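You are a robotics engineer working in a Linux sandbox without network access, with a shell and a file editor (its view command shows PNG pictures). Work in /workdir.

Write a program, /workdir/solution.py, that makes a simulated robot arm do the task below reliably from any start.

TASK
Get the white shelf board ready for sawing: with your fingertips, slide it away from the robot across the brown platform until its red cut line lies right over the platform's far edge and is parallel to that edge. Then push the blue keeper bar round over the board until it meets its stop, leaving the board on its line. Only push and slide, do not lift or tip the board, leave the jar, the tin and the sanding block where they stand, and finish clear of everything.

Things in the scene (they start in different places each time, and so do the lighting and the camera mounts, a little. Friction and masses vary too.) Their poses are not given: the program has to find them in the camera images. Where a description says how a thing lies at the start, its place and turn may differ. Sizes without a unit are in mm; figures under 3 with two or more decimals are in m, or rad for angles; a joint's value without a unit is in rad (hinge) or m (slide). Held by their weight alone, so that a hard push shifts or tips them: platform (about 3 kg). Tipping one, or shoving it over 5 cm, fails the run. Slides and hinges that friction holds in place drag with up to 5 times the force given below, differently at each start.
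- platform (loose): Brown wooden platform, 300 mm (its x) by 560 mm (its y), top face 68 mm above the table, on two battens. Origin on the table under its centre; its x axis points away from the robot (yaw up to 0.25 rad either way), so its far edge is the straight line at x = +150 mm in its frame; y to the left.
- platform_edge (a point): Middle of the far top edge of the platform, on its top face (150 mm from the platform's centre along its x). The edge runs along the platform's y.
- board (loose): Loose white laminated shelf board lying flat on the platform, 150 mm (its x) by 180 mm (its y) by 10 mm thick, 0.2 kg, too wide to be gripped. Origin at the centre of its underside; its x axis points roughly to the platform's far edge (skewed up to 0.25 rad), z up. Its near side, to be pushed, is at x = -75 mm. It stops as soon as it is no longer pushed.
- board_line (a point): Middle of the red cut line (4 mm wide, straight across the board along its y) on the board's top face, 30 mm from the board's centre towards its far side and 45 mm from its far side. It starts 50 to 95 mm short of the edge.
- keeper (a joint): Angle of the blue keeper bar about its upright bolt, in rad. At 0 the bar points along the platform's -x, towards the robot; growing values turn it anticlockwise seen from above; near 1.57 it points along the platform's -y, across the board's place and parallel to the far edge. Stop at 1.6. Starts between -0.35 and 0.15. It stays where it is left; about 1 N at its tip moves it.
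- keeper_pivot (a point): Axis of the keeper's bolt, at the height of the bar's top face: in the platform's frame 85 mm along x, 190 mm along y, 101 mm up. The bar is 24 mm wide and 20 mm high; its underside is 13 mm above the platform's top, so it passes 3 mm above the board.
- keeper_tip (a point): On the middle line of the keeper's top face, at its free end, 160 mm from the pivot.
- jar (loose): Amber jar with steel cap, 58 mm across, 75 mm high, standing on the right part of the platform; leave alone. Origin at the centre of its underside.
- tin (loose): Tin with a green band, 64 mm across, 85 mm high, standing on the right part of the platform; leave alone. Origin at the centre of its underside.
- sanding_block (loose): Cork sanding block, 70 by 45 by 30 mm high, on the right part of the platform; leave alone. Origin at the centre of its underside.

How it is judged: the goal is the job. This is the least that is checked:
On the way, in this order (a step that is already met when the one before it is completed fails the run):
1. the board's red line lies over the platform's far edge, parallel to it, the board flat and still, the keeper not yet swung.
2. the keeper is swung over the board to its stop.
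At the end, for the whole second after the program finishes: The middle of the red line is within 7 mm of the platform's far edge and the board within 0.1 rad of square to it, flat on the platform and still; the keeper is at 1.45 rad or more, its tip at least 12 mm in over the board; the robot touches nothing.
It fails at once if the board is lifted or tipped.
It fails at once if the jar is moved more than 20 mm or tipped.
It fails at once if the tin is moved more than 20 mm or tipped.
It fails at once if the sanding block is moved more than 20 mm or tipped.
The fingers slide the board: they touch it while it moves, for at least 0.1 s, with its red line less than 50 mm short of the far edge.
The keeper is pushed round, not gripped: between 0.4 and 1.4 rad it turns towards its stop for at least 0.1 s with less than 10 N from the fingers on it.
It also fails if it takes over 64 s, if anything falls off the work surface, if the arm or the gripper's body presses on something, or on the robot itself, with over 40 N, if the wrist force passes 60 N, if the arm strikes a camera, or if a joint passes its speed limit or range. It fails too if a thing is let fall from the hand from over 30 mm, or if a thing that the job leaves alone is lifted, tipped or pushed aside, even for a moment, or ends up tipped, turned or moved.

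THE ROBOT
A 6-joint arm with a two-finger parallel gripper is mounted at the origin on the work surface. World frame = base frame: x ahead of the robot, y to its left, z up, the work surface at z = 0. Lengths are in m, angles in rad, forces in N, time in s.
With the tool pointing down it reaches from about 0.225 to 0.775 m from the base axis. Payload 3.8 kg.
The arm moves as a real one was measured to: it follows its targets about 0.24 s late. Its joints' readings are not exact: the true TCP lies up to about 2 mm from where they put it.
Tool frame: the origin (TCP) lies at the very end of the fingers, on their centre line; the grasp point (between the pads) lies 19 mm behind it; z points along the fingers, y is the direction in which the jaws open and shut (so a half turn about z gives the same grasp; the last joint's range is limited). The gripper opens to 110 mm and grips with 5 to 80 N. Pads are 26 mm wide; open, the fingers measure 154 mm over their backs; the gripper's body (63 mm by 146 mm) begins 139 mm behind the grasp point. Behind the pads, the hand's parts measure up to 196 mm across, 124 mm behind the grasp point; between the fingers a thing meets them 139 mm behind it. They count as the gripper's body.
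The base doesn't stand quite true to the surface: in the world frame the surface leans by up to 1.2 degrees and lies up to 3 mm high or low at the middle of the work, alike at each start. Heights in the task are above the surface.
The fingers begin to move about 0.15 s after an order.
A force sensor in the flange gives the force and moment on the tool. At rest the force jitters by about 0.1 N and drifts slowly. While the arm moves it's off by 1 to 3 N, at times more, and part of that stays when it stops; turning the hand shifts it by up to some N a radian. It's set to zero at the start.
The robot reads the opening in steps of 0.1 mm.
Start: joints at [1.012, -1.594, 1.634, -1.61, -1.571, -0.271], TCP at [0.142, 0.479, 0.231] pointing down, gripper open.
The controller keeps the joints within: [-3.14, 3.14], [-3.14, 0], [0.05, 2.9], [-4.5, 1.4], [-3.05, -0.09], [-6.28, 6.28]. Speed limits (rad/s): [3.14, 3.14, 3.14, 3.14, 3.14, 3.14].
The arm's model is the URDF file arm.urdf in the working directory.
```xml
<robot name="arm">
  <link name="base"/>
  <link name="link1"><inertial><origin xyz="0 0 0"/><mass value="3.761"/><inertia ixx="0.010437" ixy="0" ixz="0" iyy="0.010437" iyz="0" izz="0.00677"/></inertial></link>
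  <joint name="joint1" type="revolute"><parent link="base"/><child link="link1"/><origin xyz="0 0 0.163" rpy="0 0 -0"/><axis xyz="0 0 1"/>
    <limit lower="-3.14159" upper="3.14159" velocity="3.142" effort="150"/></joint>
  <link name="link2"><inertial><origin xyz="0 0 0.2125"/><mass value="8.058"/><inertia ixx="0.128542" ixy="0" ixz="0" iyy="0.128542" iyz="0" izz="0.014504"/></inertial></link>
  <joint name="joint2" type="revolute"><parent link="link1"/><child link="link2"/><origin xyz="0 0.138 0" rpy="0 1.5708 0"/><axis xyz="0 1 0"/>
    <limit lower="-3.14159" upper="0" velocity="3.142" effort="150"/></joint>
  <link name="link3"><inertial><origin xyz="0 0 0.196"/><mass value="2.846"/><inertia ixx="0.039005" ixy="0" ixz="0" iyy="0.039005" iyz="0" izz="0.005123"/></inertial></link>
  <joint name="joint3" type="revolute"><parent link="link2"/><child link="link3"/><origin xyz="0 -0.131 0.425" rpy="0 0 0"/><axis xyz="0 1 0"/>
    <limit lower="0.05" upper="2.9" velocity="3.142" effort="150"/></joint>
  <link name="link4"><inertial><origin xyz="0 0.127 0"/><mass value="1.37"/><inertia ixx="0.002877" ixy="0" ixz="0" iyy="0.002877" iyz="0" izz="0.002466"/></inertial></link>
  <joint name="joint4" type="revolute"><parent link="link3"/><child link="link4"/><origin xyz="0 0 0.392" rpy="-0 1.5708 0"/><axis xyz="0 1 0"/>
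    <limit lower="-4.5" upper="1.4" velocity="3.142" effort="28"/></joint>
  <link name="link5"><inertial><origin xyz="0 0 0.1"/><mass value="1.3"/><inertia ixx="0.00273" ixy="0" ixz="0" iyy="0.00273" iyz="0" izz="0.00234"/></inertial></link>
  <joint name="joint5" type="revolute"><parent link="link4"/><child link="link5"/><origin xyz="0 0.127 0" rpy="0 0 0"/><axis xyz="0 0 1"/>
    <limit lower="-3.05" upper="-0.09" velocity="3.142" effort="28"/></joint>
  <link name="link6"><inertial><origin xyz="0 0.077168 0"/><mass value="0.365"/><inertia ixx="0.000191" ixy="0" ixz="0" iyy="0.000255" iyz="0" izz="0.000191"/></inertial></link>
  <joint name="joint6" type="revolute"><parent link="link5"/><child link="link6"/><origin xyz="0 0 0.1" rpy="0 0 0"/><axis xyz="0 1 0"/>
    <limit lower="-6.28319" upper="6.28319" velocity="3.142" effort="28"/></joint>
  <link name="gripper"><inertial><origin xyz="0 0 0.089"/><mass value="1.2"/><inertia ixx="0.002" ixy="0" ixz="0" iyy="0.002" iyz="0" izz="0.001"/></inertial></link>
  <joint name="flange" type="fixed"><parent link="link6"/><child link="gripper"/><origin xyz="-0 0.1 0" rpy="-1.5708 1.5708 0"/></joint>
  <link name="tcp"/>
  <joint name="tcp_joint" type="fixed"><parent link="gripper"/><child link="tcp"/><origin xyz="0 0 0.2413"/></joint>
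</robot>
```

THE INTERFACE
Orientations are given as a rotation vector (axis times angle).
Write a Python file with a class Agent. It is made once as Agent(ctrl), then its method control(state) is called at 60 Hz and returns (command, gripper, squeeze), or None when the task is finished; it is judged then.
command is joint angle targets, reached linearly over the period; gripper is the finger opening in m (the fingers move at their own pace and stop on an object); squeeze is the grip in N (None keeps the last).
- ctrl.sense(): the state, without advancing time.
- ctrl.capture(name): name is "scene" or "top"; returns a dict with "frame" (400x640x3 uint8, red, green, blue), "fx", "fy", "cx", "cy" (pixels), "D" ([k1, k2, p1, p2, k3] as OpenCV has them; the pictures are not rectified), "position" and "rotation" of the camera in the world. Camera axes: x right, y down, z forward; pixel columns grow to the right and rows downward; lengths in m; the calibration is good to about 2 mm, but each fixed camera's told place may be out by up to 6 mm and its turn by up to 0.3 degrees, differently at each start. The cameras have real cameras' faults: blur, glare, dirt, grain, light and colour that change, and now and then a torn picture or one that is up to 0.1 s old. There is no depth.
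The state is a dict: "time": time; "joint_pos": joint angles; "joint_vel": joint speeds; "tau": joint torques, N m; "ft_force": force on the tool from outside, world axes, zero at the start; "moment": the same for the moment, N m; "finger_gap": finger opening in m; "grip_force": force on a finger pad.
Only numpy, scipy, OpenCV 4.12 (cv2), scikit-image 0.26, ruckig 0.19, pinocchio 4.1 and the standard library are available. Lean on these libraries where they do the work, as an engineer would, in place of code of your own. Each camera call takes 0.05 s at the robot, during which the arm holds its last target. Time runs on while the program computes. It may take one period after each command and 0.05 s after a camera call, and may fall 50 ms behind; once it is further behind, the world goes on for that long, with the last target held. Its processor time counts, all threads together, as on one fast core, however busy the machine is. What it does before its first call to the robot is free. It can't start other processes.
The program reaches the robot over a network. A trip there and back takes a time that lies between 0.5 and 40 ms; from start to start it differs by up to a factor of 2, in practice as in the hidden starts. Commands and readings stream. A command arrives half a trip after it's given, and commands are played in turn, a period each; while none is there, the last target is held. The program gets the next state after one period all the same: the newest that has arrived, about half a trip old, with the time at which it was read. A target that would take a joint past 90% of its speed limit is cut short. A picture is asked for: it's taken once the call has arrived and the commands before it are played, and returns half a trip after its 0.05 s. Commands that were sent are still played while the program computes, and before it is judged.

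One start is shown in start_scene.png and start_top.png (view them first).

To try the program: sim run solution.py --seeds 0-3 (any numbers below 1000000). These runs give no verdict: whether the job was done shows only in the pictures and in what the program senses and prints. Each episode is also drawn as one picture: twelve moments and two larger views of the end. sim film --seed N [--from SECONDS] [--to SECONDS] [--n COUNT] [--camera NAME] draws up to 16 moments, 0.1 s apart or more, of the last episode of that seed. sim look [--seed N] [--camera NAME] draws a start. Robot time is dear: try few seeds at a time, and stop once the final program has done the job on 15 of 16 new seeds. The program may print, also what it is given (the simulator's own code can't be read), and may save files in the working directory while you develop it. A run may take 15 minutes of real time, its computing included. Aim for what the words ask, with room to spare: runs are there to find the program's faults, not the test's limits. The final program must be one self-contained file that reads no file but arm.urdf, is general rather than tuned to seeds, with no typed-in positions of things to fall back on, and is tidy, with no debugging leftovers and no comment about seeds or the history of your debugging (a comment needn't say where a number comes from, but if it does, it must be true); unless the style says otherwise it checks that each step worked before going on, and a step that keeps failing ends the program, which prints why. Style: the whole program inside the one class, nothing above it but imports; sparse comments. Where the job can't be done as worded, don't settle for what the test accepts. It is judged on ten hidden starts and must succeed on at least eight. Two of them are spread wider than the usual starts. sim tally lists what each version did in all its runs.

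View /workdir/start_scene.png

View /workdir/start_top.png

```bash
cd /workdir; ls -la; sim --help; sim run --help; sim look --help; nproc; python3 -V
```

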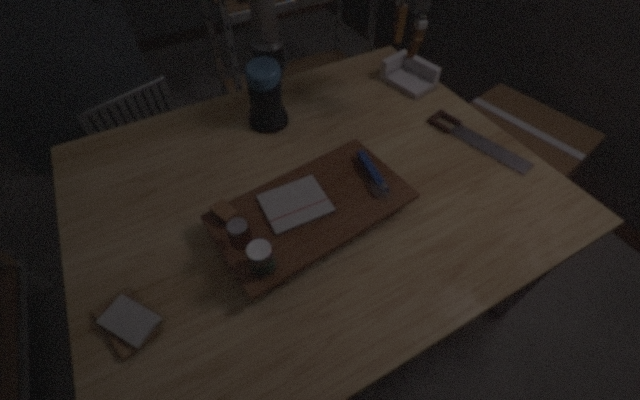

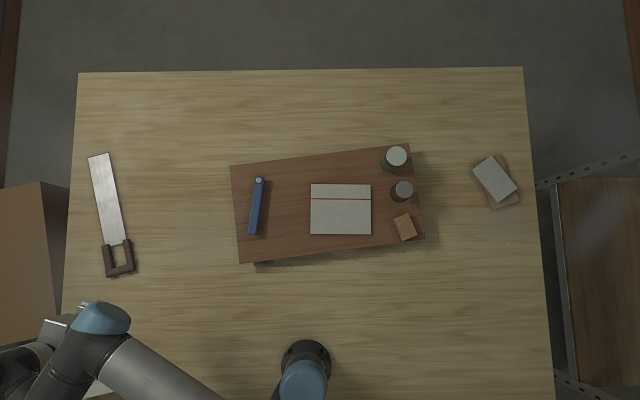

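```text
total 656
drwxr-xr-x  3 agent agent   4096 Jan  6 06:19 .
drwxr-xr-x 23 root  root    4096 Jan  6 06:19 ..
-rw-r--r--  1 agent agent   2853 Jan  1  1970 arm.urdf
drwxr-xr-x  2 agent agent   4096 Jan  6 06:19 pics
-rw-r--r--  1 agent agent 361965 Jan  1  1970 start_scene.png
-rw-r--r--  1 agent agent 289203 Jan  1  1970 start_top.png
usage: sim [-h] {run,look,film,tally} ...

positional arguments:
  {run,look,film,tally}

options:
  -h, --help            show this help message and exit
usage: sim run [-h] [--seeds SEEDS] [--film] program

positional arguments:
  program

options:
  -h, --help     show this help message and exit
  --seeds SEEDS
  --film
usage: sim look [-h] [--seed SEED] [--camera CAMERA]

options:
  -h, --help       show this help message and exit
  --seed SEED
  --camera CAMERA
4
Python 3.13.15
```

```bash
cd /workdir; mkdir -p data; cat > grab.py <<'E'
import numpy as np, pickle, glob
class Agent:
    def __init__(s, ctrl):
        s.c=ctrl
    def control(s, st):
        out={'top':[], 'scene':[], 'st':st}
        for i in range(5):
            for n in ('top','scene'):
                out[n].append(s.c.capture(n))
        import os,time
        k=str(time.time_ns())+'_'+str(int(out['top'][0]['frame'].sum()))
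        pickle.dump(out,open(f'data/g{k}.pkl','wb'))
        print(k,{a:b for a,b in out['top'][0].items() if a!='frame'},{a:b for a,b in out['scene'][0].items() if a!='frame'}, s.c.sense())
        return None
E
time sim run grab.py --seeds 0-11; ls data pics
```

```text
seed 0: ran (1.87 s)
  peaks (forces smoothed over 0.04 s; joint_speed as a share of its limit): {'wrist_N': 0.03, 'joint_speed': 0.0}
  printed:
    1799216419786819030_84176945 {'fx': 382.61111111111114, 'fy': 382.61111111111114, 'cx': 319.5, 'cy': 199.5, 'D': array([-0.,  0.,  0.,  0.,  0.]), 'position': array([ 0.32964923, -0.06176314,  1.23137467]), 'rotation': array([-2.15324359,  2.13041855, -0.15294686])} {'fx': 358.1666666666667, 'fy': 358.00000000000006, 'cx': 320.3333333333333, 'cy': 199.83333333333334, 'D': array([-0.028 ,  0.0185,  0.    ,  0.    ,  0.    ]), 'position': array([ 1.0501276 , -0.39708684,  0.86654776]), 'rotation': array([-2.16488413, -1.24705026,  0.43549244])} {'time': 0.5667, 'joint_pos': array([ 1.011696, -1.594296,  1.6338  , -1.610292, -1.5708  , -0.271296]), 'joint_vel': array([-9.68494051e-04, -3.69740430e-04, -5.04069234e-04,  4.96262907e-04,
           -9.77868987e-05,  1.18497731e-03]), 'tau': array([ 1.93659140e-01, -2.37325251e+01, -2.45266183e+01, -2.79175433e+00,
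            1.37944436e-02, -4.79020631e-03]), 'ft_force': array([-0.08463988, -0.41757942, -0.14077786]), 'moment': array([-1.34848399e-03, -1.60080942e-02,  8.34823242e-05]), 'grip_force': 0.0, 'finger_gap': 0.11055000000000001}
seed 1: ran (1.85 s)
  peaks (forces smoothed over 0.04 s; joint_speed as a share of its limit): {'wrist_N': 0.03, 'joint_speed': 0.0}
  printed:
    1799216418942185056_79686500 {'fx': 382.61111111111114, 'fy': 382.61111111111114, 'cx': 319.5, 'cy': 199.5, 'D': array([-0.,  0.,  0.,  0.,  0.]), 'position': array([ 0.32912654, -0.04099708,  1.21336194]), 'rotation': array([-2.16809767,  2.13435997, -0.18618652])} {'fx': 358.1666666666667, 'fy': 358.00000000000006, 'cx': 320.3333333333333, 'cy': 199.83333333333334, 'D': array([-0.028 ,  0.0185,  0.    ,  0.    ,  0.    ]), 'position': array([ 1.03427559, -0.37634096,  0.86698595]), 'rotation': array([-2.21967859, -1.23879207,  0.42279084])} {'time': 0.55, 'joint_pos': array([ 1.011696, -1.594296,  1.6338  , -1.610304, -1.5708  , -0.271296]), 'joint_vel': array([ 4.98662372e-04,  6.07748828e-04, -7.60746299e-04, -8.03474529e-04,
           -1.79517081e-04,  4.87520191e-05]), 'tau': array([ 1.90064284e-01, -2.37262217e+01, -2.45412391e+01, -2.79502214e+00,
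            1.00169735e-02, -1.07884755e-03]), 'ft_force': array([-0.04025322, -0.02315887,  0.46221507]), 'moment': array([-0.00161029,  0.01073984,  0.00485132]), 'grip_force': 0.0, 'finger_gap': 0.11055000000000001}
seed 2: ran (1.84 s)
  peaks (forces smoothed over 0.04 s; joint_speed as a share of its limit): {'wrist_N': 0.03, 'joint_speed': 0.0}
  printed:
    1799216419096443961_61627633 {'fx': 382.61111111111114, 'fy': 382.61111111111114, 'cx': 319.5, 'cy': 199.5, 'D': array([-0.,  0.,  0.,  0.,  0.]), 'position': array([ 0.32693787, -0.06966157,  1.21445086]), 'rotation': array([-2.12861777,  2.12874361, -0.11797844])} {'fx': 358.1666666666667, 'fy': 358.00000000000006, 'cx': 320.3333333333333, 'cy': 199.83333333333334, 'D': array([-0.028 ,  0.0185,  0.    ,  0.    ,  0.    ]), 'position': array([ 1.02268454, -0.37082139,  0.86102568]), 'rotation': array([-2.18049543, -1.23764092,  0.4148552 ])} {'time': 0.5417, 'joint_pos': array([ 1.011696, -1.594296,  1.6338  , -1.610304, -1.5708  , -0.271296]), 'joint_vel': array([ 9.96450442e-04,  4.12025903e-04,  8.37691328e-06, -3.54274491e-04,
            5.14310728e-04,  2.96739945e-04]), 'tau': array([ 1.85725786e-01, -2.37266459e+01, -2.45333683e+01, -2.80167139e+00,
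            2.18786598e-02,  2.93605184e-03]), 'ft_force': array([-0.01459322, -0.23640021, -0.06111404]), 'moment': array([-0.00854877,  0.00930198, -0.0031186 ]), 'grip_force': 0.0, 'finger_gap': 0.11055000000000001}
seed 3: ran (1.87 s)
  peaks (forces smoothed over 0.04 s; joint_speed as a share of its limit): {'wrist_N': 0.03, 'joint_speed': 0.0}
  printed:
    1799216418068290873_79247474 {'fx': 382.61111111111114, 'fy': 382.61111111111114, 'cx': 319.5, 'cy': 199.5, 'D': array([-0.,  0.,  0.,  0.,  0.]), 'position': array([ 0.35562792, -0.07334131,  1.24753061]), 'rotation': array([-2.17683316,  2.14568485, -0.1049531 ])} {'fx': 358.1666666666667, 'fy': 358.00000000000006, 'cx': 320.3333333333333, 'cy': 199.83333333333334, 'D': array([-0.028 ,  0.0185,  0.    ,  0.    ,  0.    ]), 'position': array([ 1.03968697, -0.37103516,  0.86181675]), 'rotation': array([-2.17283716, -1.26282658,  0.4425893 ])} {'time': 0.5667, 'joint_pos': array([ 1.011696, -1.594296,  1.6338  , -1.610304, -1.5708  , -0.271296]), 'joint_vel': array([-0.00033984, -0.00026152, -0.00067378,  0.00040395, -0.00138944,
           -0.00027707]), 'tau': array([ 1.99838710e-01, -2.37153431e+01, -2.45371211e+01, -2.79297581e+00,
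            1.49451427e-02,  4.63629233e-03]), 'ft_force': array([-9.80843586e-05, -1.18519210e-01, -1.05446846e-01]), 'moment': array([0.00065732, 0.00124168, 0.00038443]), 'grip_force': 0.0, 'finger_gap': 0.11055000000000001}
seed 4: ran (1.84 s)
  peaks (forces smoothed over 0.04 s; joint_speed as a share of its limit): {'wrist_N': 0.03, 'joint_speed': 0.0}
  printed:
    1799216438598310751_67397473 {'fx': 382.61111111111114, 'fy': 382.61111111111114, 'cx': 319.5, 'cy': 199.5, 'D': array([-0.,  0.,  0.,  0.,  0.]), 'position': array([ 0.34566121, -0.0702911 ,  1.2371096 ]), 'rotation': array([-2.1115643 ,  2.17102561, -0.15056869])} {'fx': 358.1666666666667, 'fy': 358.00000000000006, 'cx': 320.3333333333333, 'cy': 199.83333333333334, 'D': array([-0.028 ,  0.0185,  0.    ,  0.    ,  0.    ]), 'position': array([ 1.06322354, -0.38035748,  0.85621133]), 'rotation': array([-2.10489338, -1.28803132,  0.47016029])} {'time': 0.5417, 'joint_pos': array([ 1.011696, -1.594296,  1.6338  , -1.610304, -1.5708  , -0.271296]), 'joint_vel': array([ 7.75859553e-04, -8.85968425e-04,  4.64066018e-05, -2.47585171e-04,
            1.09457257e-03,  9.63319693e-04]), 'tau': array([ 1.98455182e-01, -2.37273800e+01, -2.45342352e+01, -2.78622228e+00,
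            7.15754112e-03,  2.15158691e-03]), 'ft_force': array([-0.39218078, -0.0597834 ,  0.11642689]), 'moment': array([ 0.00304598,  0.00399819, -0.0078698 ]), 'grip_force': 0.0, 'finger_gap': 0.11055000000000001}
seed 5: ran (1.84 s)
  peaks (forces smoothed over 0.04 s; joint_speed as a share of its limit): {'wrist_N': 0.03, 'joint_speed': 0.0}
  printed:
    1799216440010595766_85993631 {'fx': 382.61111111111114, 'fy': 382.61111111111114, 'cx': 319.5, 'cy': 199.5, 'D': array([-0.,  0.,  0.,  0.,  0.]), 'position': array([ 0.33276105, -0.06210118,  1.24475109]), 'rotation': array([-2.14275269,  2.1575082 , -0.15052843])} {'fx': 358.1666666666667, 'fy': 358.00000000000006, 'cx': 320.3333333333333, 'cy': 199.83333333333334, 'D': array([-0.028 ,  0.0185,  0.    ,  0.    ,  0.    ]), 'position': array([ 1.06232257, -0.37588225,  0.86331121]), 'rotation': array([-2.1598628 , -1.26348732,  0.45129715])} {'time': 0.5417, 'joint_pos': array([ 1.011696, -1.594296,  1.6338  , -1.610304, -1.5708  , -0.271296]), 'joint_vel': array([-1.85396543e-04,  5.20723451e-04, -5.19413866e-05, -3.06007527e-04,
            9.92683784e-04, -2.88668527e-04]), 'tau': array([ 1.98635657e-01, -2.37241175e+01, -2.45497298e+01, -2.79708316e+00,
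            7.12182397e-03, -4.26062142e-03]), 'ft_force': array([-0.24811304, -0.10366003,  0.05747278]), 'moment': array([-0.00789552, -0.00434873, -0.00735423]), 'grip_force': 0.0, 'finger_gap': 0.11055000000000001}
seed 6: ran (1.83 s)
  peaks (forces smoothed over 0.04 s; joint_speed as a share of its limit): {'wrist_N': 0.03, 'joint_speed': 0.0}
  printed:
    1799216439192039877_70482668 {'fx': 382.61111111111114, 'fy': 382.61111111111114, 'cx': 319.5, 'cy': 199.5, 'D': array([-0.,  0.,  0.,  0.,  0.]), 'position': array([ 0.32478847, -0.05703565,  1.21144178]), 'rotation': array([-2.15777679,  2.1171479 , -0.1868681 ])} {'fx': 358.1666666666667, 'fy': 358.00000000000006, 'cx': 320.3333333333333, 'cy': 199.83333333333334, 'D': array([-0.028 ,  0.0185,  0.    ,  0.    ,  0.    ]), 'position': array([ 1.05215024, -0.36915167,  0.87166221]), 'rotation': array([-2.14405941, -1.30076898,  0.44295529])} {'time': 0.5333, 'joint_pos': array([ 1.011696, -1.594296,  1.6338  , -1.610304, -1.5708  , -0.271296]), 'joint_vel': array([-7.36781428e-04,  3.57436633e-04,  5.93991567e-05,  4.29331434e-04,
            3.61622350e-04,  5.08510237e-04]), 'tau': array([ 1.98644664e-01, -2.37224465e+01, -2.45385851e+01, -2.79920739e+00,
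            2.74906716e-02, -2.48425650e-03]), 'ft_force': array([-0.1380939 ,  0.1614808 , -0.11213004]), 'moment': array([-0.0033351 ,  0.01530436,  0.0114854 ]), 'grip_force': 0.0, 'finger_gap': 0.11055000000000001}
seed 7: ran (1.85 s)
  peaks (forces smoothed over 0.04 s; joint_speed as a share of its limit): {'wrist_N': 0.03, 'joint_speed': 0.0}
  printed:
    1799216440356007006_78899565 {'fx': 382.61111111111114, 'fy': 382.61111111111114, 'cx': 319.5, 'cy': 199.5, 'D': array([-0.,  0.,  0.,  0.,  0.]), 'position': array([ 0.31393439, -0.06183472,  1.22163356]), 'rotation': array([-2.1559153 ,  2.09578903, -0.15557336])} {'fx': 358.1666666666667, 'fy': 358.00000000000006, 'cx': 320.3333333333333, 'cy': 199.83333333333334, 'D': array([-0.028 ,  0.0185,  0.    ,  0.    ,  0.    ]), 'position': array([ 1.02545093, -0.39051212,  0.84161693]), 'rotation': array([-2.21241836, -1.19124478,  0.43542869])} {'time': 0.55, 'joint_pos': array([ 1.011696, -1.594296,  1.6338  , -1.610304, -1.5708  , -0.271296]), 'joint_vel': array([-9.83950587e-04, -9.31758710e-04,  2.99390440e-04, -7.48774979e-06,
           -2.86633838e-04, -6.43087231e-05]), 'tau': array([ 1.92466273e-01, -2.37100042e+01, -2.45392451e+01, -2.80195093e+00,
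            1.65726858e-02, -1.41043318e-02]), 'ft_force': array([-0.0636436 ,  0.00538059, -0.20189282]), 'moment': array([ 0.01231423,  0.00794753, -0.0016752 ]), 'grip_force': 0.0, 'finger_gap': 0.11055000000000001}
seed 8: ran (1.86 s)
  peaks (forces smoothed over 0.04 s; joint_speed as a share of its limit): {'wrist_N': 0.03, 'joint_speed': 0.0}
  printed:
    1799216455117013955_57498833 {'fx': 382.61111111111114, 'fy': 382.61111111111114, 'cx': 319.5, 'cy': 199.5, 'D': array([-0.,  0.,  0.,  0.,  0.]), 'position': array([ 0.32887401, -0.04765869,  1.24768242]), 'rotation': array([-2.17137401,  2.12475067, -0.1627208 ])} {'fx': 358.1666666666667, 'fy': 358.00000000000006, 'cx': 320.3333333333333, 'cy': 199.83333333333334, 'D': array([-0.028 ,  0.0185,  0.    ,  0.    ,  0.    ]), 'position': array([ 1.0495661 , -0.35803559,  0.86072039]), 'rotation': array([-2.1451717 , -1.32023419,  0.45593951])} {'time': 0.5583, 'joint_pos': array([ 1.011696, -1.594296,  1.6338  , -1.610304, -1.5708  , -0.271296]), 'joint_vel': array([-1.94353803e-04,  9.98682208e-04,  7.96096405e-05, -5.90315978e-04,
           -5.24953117e-04,  4.77987770e-04]), 'tau': array([ 1.93854551e-01, -2.37220637e+01, -2.45367154e+01, -2.78482008e+00,
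            2.22030133e-02, -1.14259541e-02]), 'ft_force': array([0.28457299, 0.22948118, 0.26799378]), 'moment': array([ 0.00741908,  0.00564519, -0.00422459]), 'grip_force': 0.0, 'finger_gap': 0.11055000000000001}
seed 9: ran (1.84 s)
  peaks (forces smoothed over 0.04 s; joint_speed as a share of its limit): {'wrist_N': 0.03, 'joint_speed': 0.0}
  printed:
    1799216455068853357_106264521 {'fx': 382.61111111111114, 'fy': 382.61111111111114, 'cx': 319.5, 'cy': 199.5, 'D': array([-0.,  0.,  0.,  0.,  0.]), 'position': array([ 0.34375516, -0.06687836,  1.23023962]), 'rotation': array([-2.14997647,  2.11652187, -0.13809968])} {'fx': 358.1666666666667, 'fy': 358.00000000000006, 'cx': 320.3333333333333, 'cy': 199.83333333333334, 'D': array([-0.028 ,  0.0185,  0.    ,  0.    ,  0.    ]), 'position': array([ 1.02131972, -0.37705037,  0.86975404]), 'rotation': array([-2.17597845, -1.22231622,  0.41680795])} {'time': 0.5417, 'joint_pos': array([ 1.011696, -1.594296,  1.6338  , -1.610304, -1.5708  , -0.271296]), 'joint_vel': array([ 0.00054235,  0.000515  , -0.00022085, -0.00115325, -0.0001978 ,
           -0.00017403]), 'tau': array([ 1.95712442e-01, -2.37210753e+01, -2.45458773e+01, -2.78577183e+00,
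            1.16045991e-02,  4.19283367e-03]), 'ft_force': array([-0.09209976, -0.52124237,  0.10703455]), 'moment': array([ 0.00664839, -0.00457461,  0.00486156]), 'grip_force': 0.0, 'finger_gap': 0.11055000000000001}
seed 10: ran (1.84 s)
  peaks (forces smoothed over 0.04 s; joint_speed as a share of its limit): {'wrist_N': 0.03, 'joint_speed': 0.0}
  printed:
    1799216456615146176_86543343 {'fx': 382.61111111111114, 'fy': 382.61111111111114, 'cx': 319.5, 'cy': 199.5, 'D': array([-0.,  0.,  0.,  0.,  0.]), 'position': array([ 0.32533953, -0.06880312,  1.23401768]), 'rotation': array([-2.09024382,  2.15856629, -0.12174517])} {'fx': 358.1666666666667, 'fy': 358.00000000000006, 'cx': 320.3333333333333, 'cy': 199.83333333333334, 'D': array([-0.028 ,  0.0185,  0.    ,  0.    ,  0.    ]), 'position': array([ 1.06105943, -0.38369748,  0.84419814]), 'rotation': array([-2.14166044, -1.28364999,  0.42888067])} {'time': 0.5417, 'joint_pos': array([ 1.011696, -1.594296,  1.6338  , -1.610304, -1.5708  , -0.271296]), 'joint_vel': array([-0.00039427, -0.00027881,  0.00112642, -0.00154664,  0.00043535,
           -0.00032137]), 'tau': array([ 1.96982442e-01, -2.37285921e+01, -2.45363980e+01, -2.79552670e+00,
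            1.78845920e-02, -2.96991186e-03]), 'ft_force': array([ 0.07042348,  0.06737552, -0.14023881]), 'moment': array([-0.00416436, -0.00681303,  0.00479532]), 'grip_force': 0.0, 'finger_gap': 0.11055000000000001}
seed 11: ran (1.84 s)
  peaks (forces smoothed over 0.04 s; joint_speed as a share of its limit): {'wrist_N': 0.03, 'joint_speed': 0.0}
  printed:
    1799216457789666474_118614893 {'fx': 382.61111111111114, 'fy': 382.61111111111114, 'cx': 319.5, 'cy': 199.5, 'D': array([-0.,  0.,  0.,  0.,  0.]), 'position': array([ 0.34025551, -0.06057442,  1.2475611 ]), 'rotation': array([-2.14773998,  2.1553456 , -0.10271522])} {'fx': 358.1666666666667, 'fy': 358.00000000000006, 'cx': 320.3333333333333, 'cy': 199.83333333333334, 'D': array([-0.028 ,  0.0185,  0.    ,  0.    ,  0.    ]), 'position': array([ 1.0319664 , -0.38218228,  0.874407  ]), 'rotation': array([-2.21482636, -1.20882061,  0.4191316 ])} {'time': 0.5417, 'joint_pos': array([ 1.011696, -1.594296,  1.6338  , -1.610304, -1.5708  , -0.271296]), 'joint_vel': array([-0.00019402,  0.00057228,  0.00100771, -0.00023528,  0.00090098,
            0.00054506]), 'tau': array([ 1.96474790e-01, -2.37154989e+01, -2.45432339e+01, -2.79190231e+00,
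            1.75072805e-02, -1.42948735e-02]), 'ft_force': array([-0.04679833, -0.02783058, -0.01580047]), 'moment': array([-0.00654476,  0.00562498, -0.00016056]), 'grip_force': 0.0, 'finger_gap': 0.11055000000000001}
12 run
data:
g1799216418068290873_79247474.pkl
g1799216418942185056_79686500.pkl
g1799216419096443961_61627633.pkl
g1799216419786819030_84176945.pkl
g1799216438598310751_67397473.pkl
g1799216439192039877_70482668.pkl
g1799216440010595766_85993631.pkl
g1799216440356007006_78899565.pkl
g1799216455068853357_106264521.pkl
g1799216455117013955_57498833.pkl
g1799216456615146176_86543343.pkl
g1799216457789666474_118614893.pkl

pics:

real	0m57.029s
user	0m0.077s
sys	0m0.001s
```

```bash
cd /workdir; cat > ren.py <<'E'
import glob,os,pickle,cv2,numpy as np
s=[84176945,79686500,61627633,79247474,67397473,85993631,70482668,78899565,57498833,106264521,86543343,118614893]
for i,k in enumerate(s):
    for f in glob.glob(f'data/g*_{k}.pkl'): os.rename(f,f'data/s{i}.pkl')
for n in ('top','scene'):
    ims=[pickle.load(open(f'data/s{i}.pkl','rb'))[n][0]['frame'][...,::-1] for i in range(12)]
    cv2.imwrite(f'm_{n}.png',np.vstack([np.hstack(ims[i:i+3]) for i in range(0,12,3)]))
E
python3 ren.py
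```

View /workdir/m_top.png

View /workdir/m_scene.png

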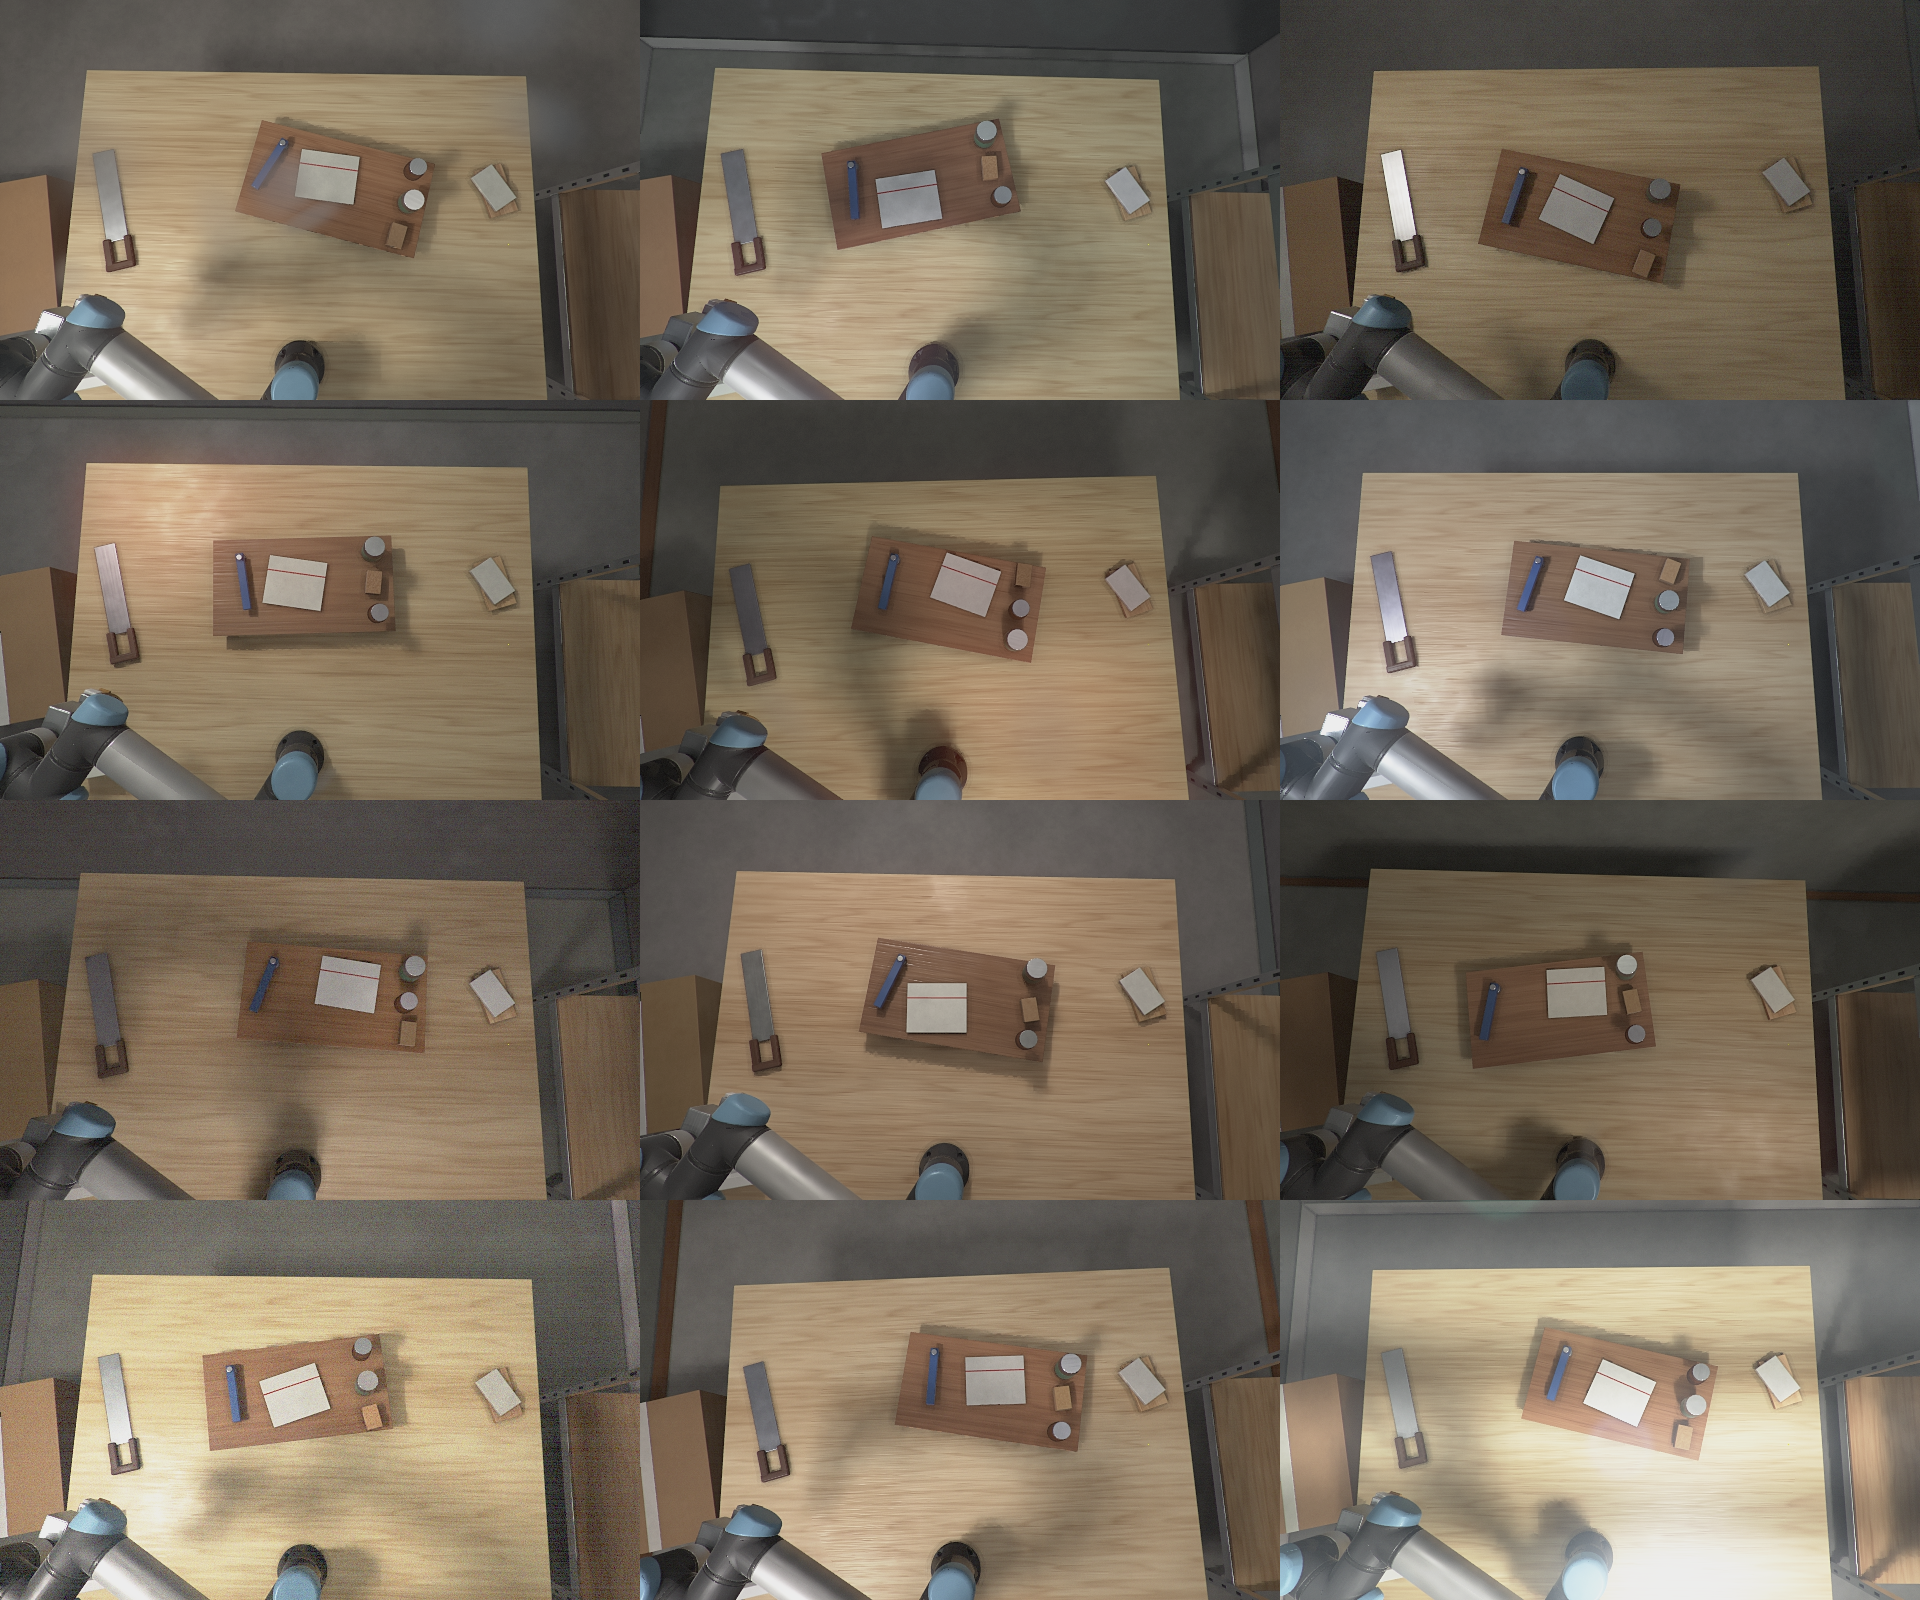

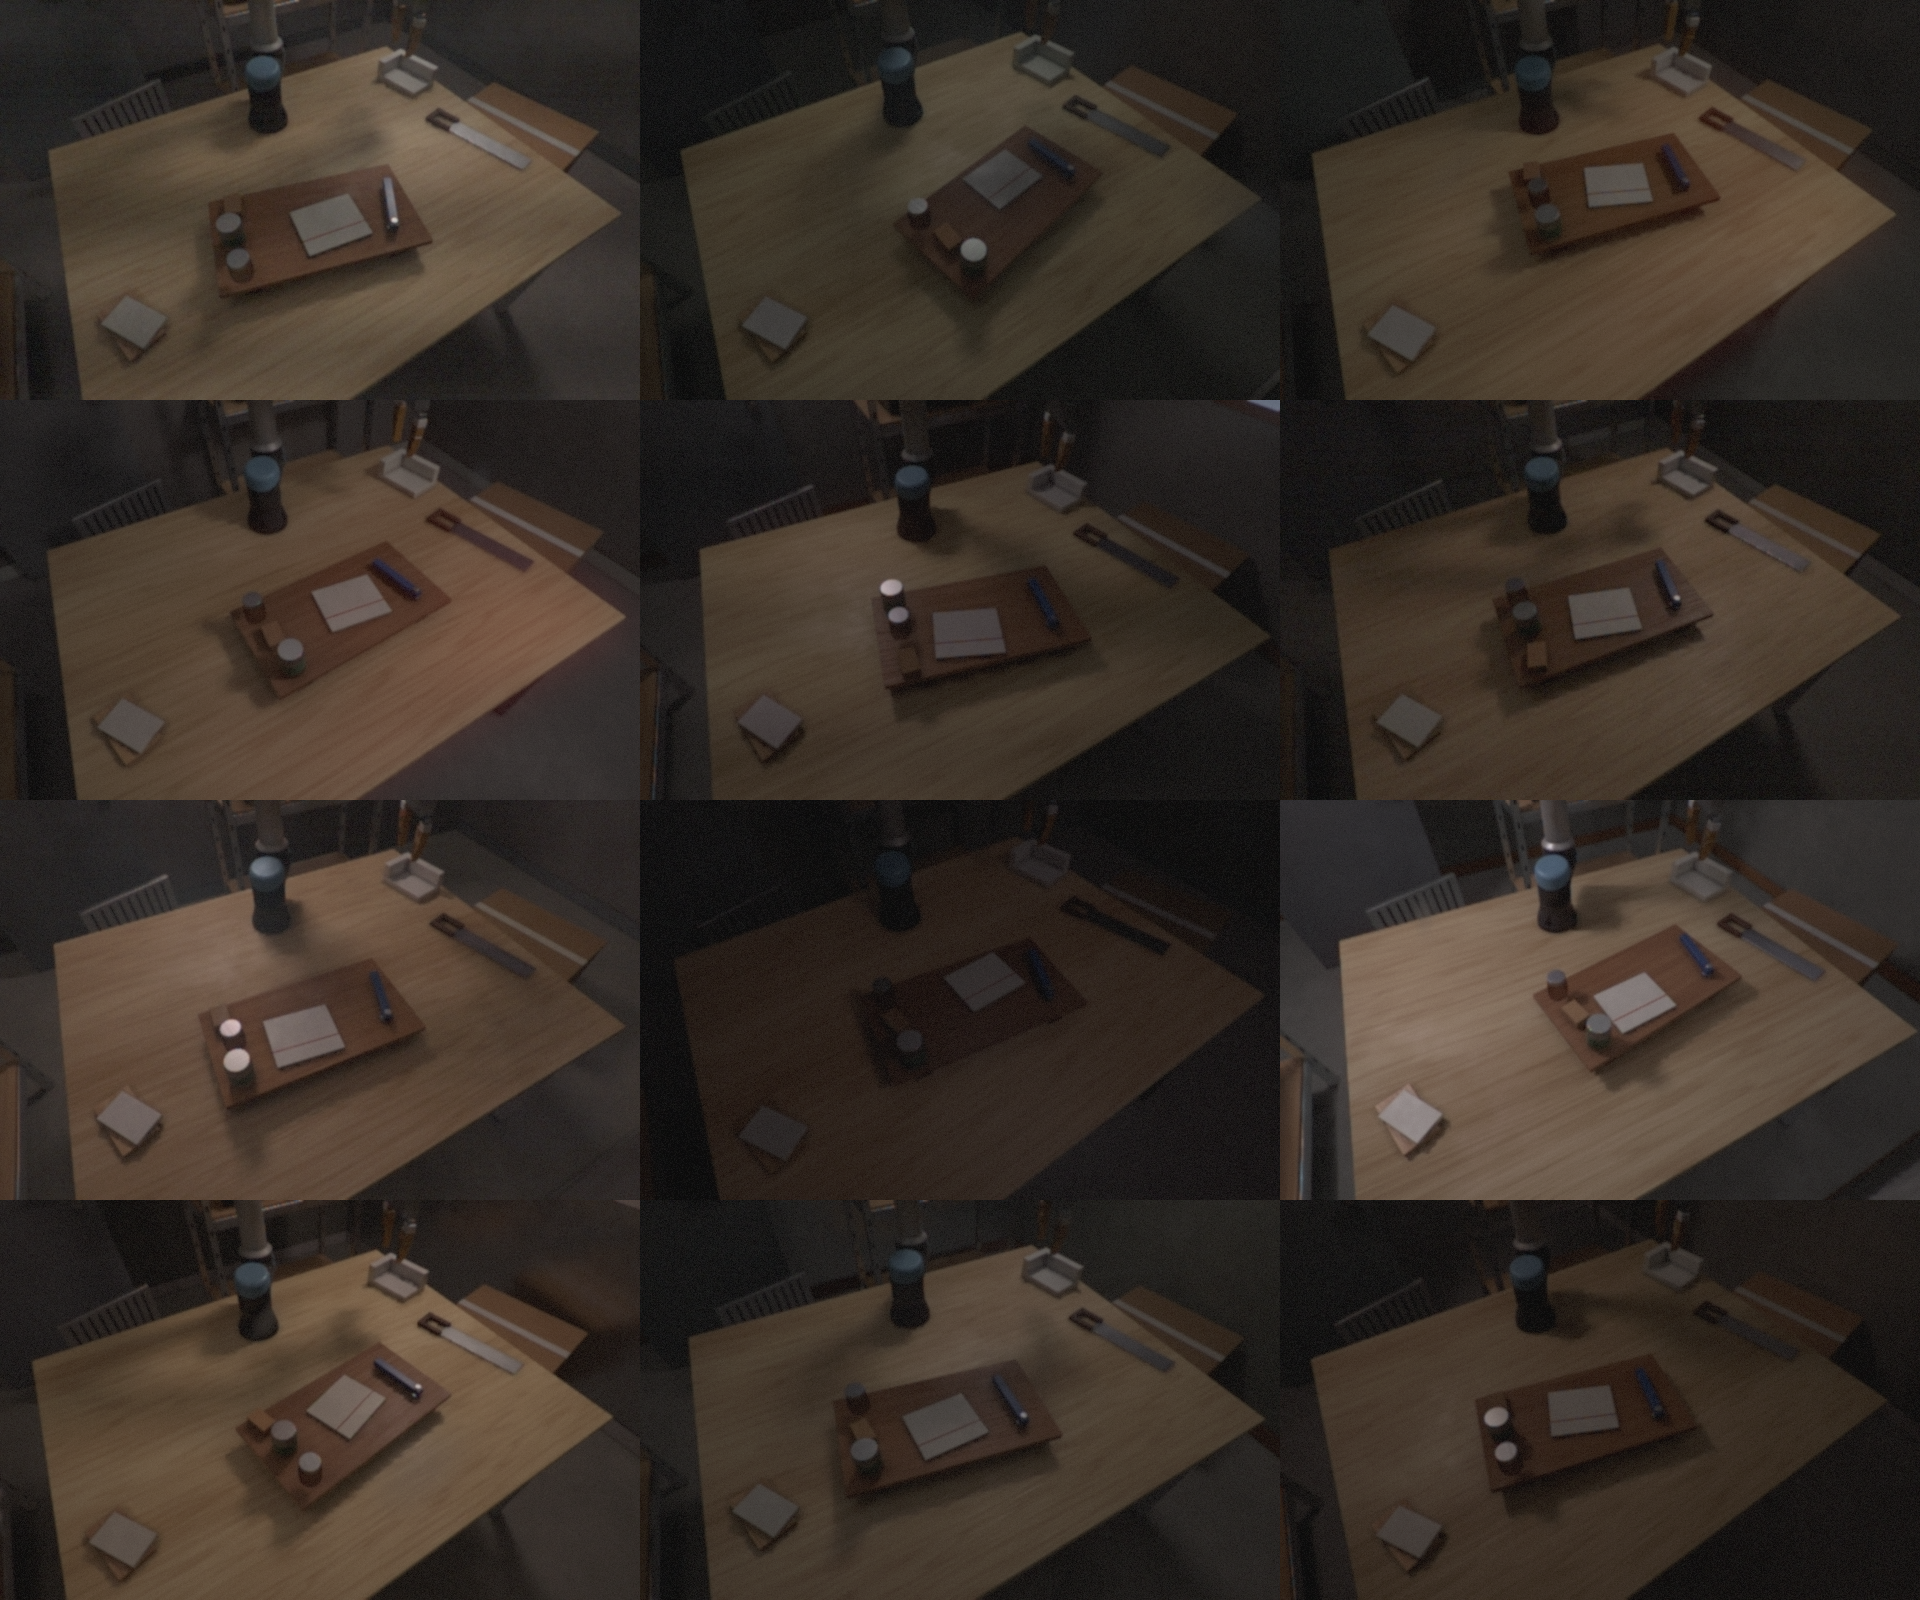

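```bash
cd /workdir; cat > rect.py <<'E'
import pickle,cv2,numpy as np
from scipy.spatial.transform import Rotation as R
def rect(caps,z=.068,res=.001,x0=.8,y0=.45,h=600,w=900):
    c=caps[0]; im=np.mean([k['frame'] for k in caps],0).astype(np.float32)
    X,Y=np.meshgrid(x0-np.arange(h)*res,y0-np.arange(w)*res,indexing='ij')
    P=np.stack([X,Y,0*X+z],-1); p=(P-c['position'])@R.from_rotvec(c['rotation']).as_matrix()
    u=p[...,0]/p[...,2]*c['fx']+c['cx'];v=p[...,1]/p[...,2]*c['fy']+c['cy']
    return cv2.remap(im,u.astype('f4'),v.astype('f4'),cv2.INTER_CUBIC)
if __name__=='__main__':
    ims=[rect(pickle.load(open(f'data/s{i}.pkl','rb'))['top'])[...,::-1] for i in (0,7,8,6,9,11)]
    cv2.imwrite('m.png',np.vstack([np.hstack(ims[i:i+2]) for i in range(0,6,2)]))
E
python3 rect.py; ls pics/*
```

View /workdir/m.png

```text
[ WARN:0@4.641] global loadsave.cpp:1063 imwrite_ Unsupported depth image for selected encoder is fallbacked to CV_8U.
ls: cannot access 'pics/*': No such file or directory
```

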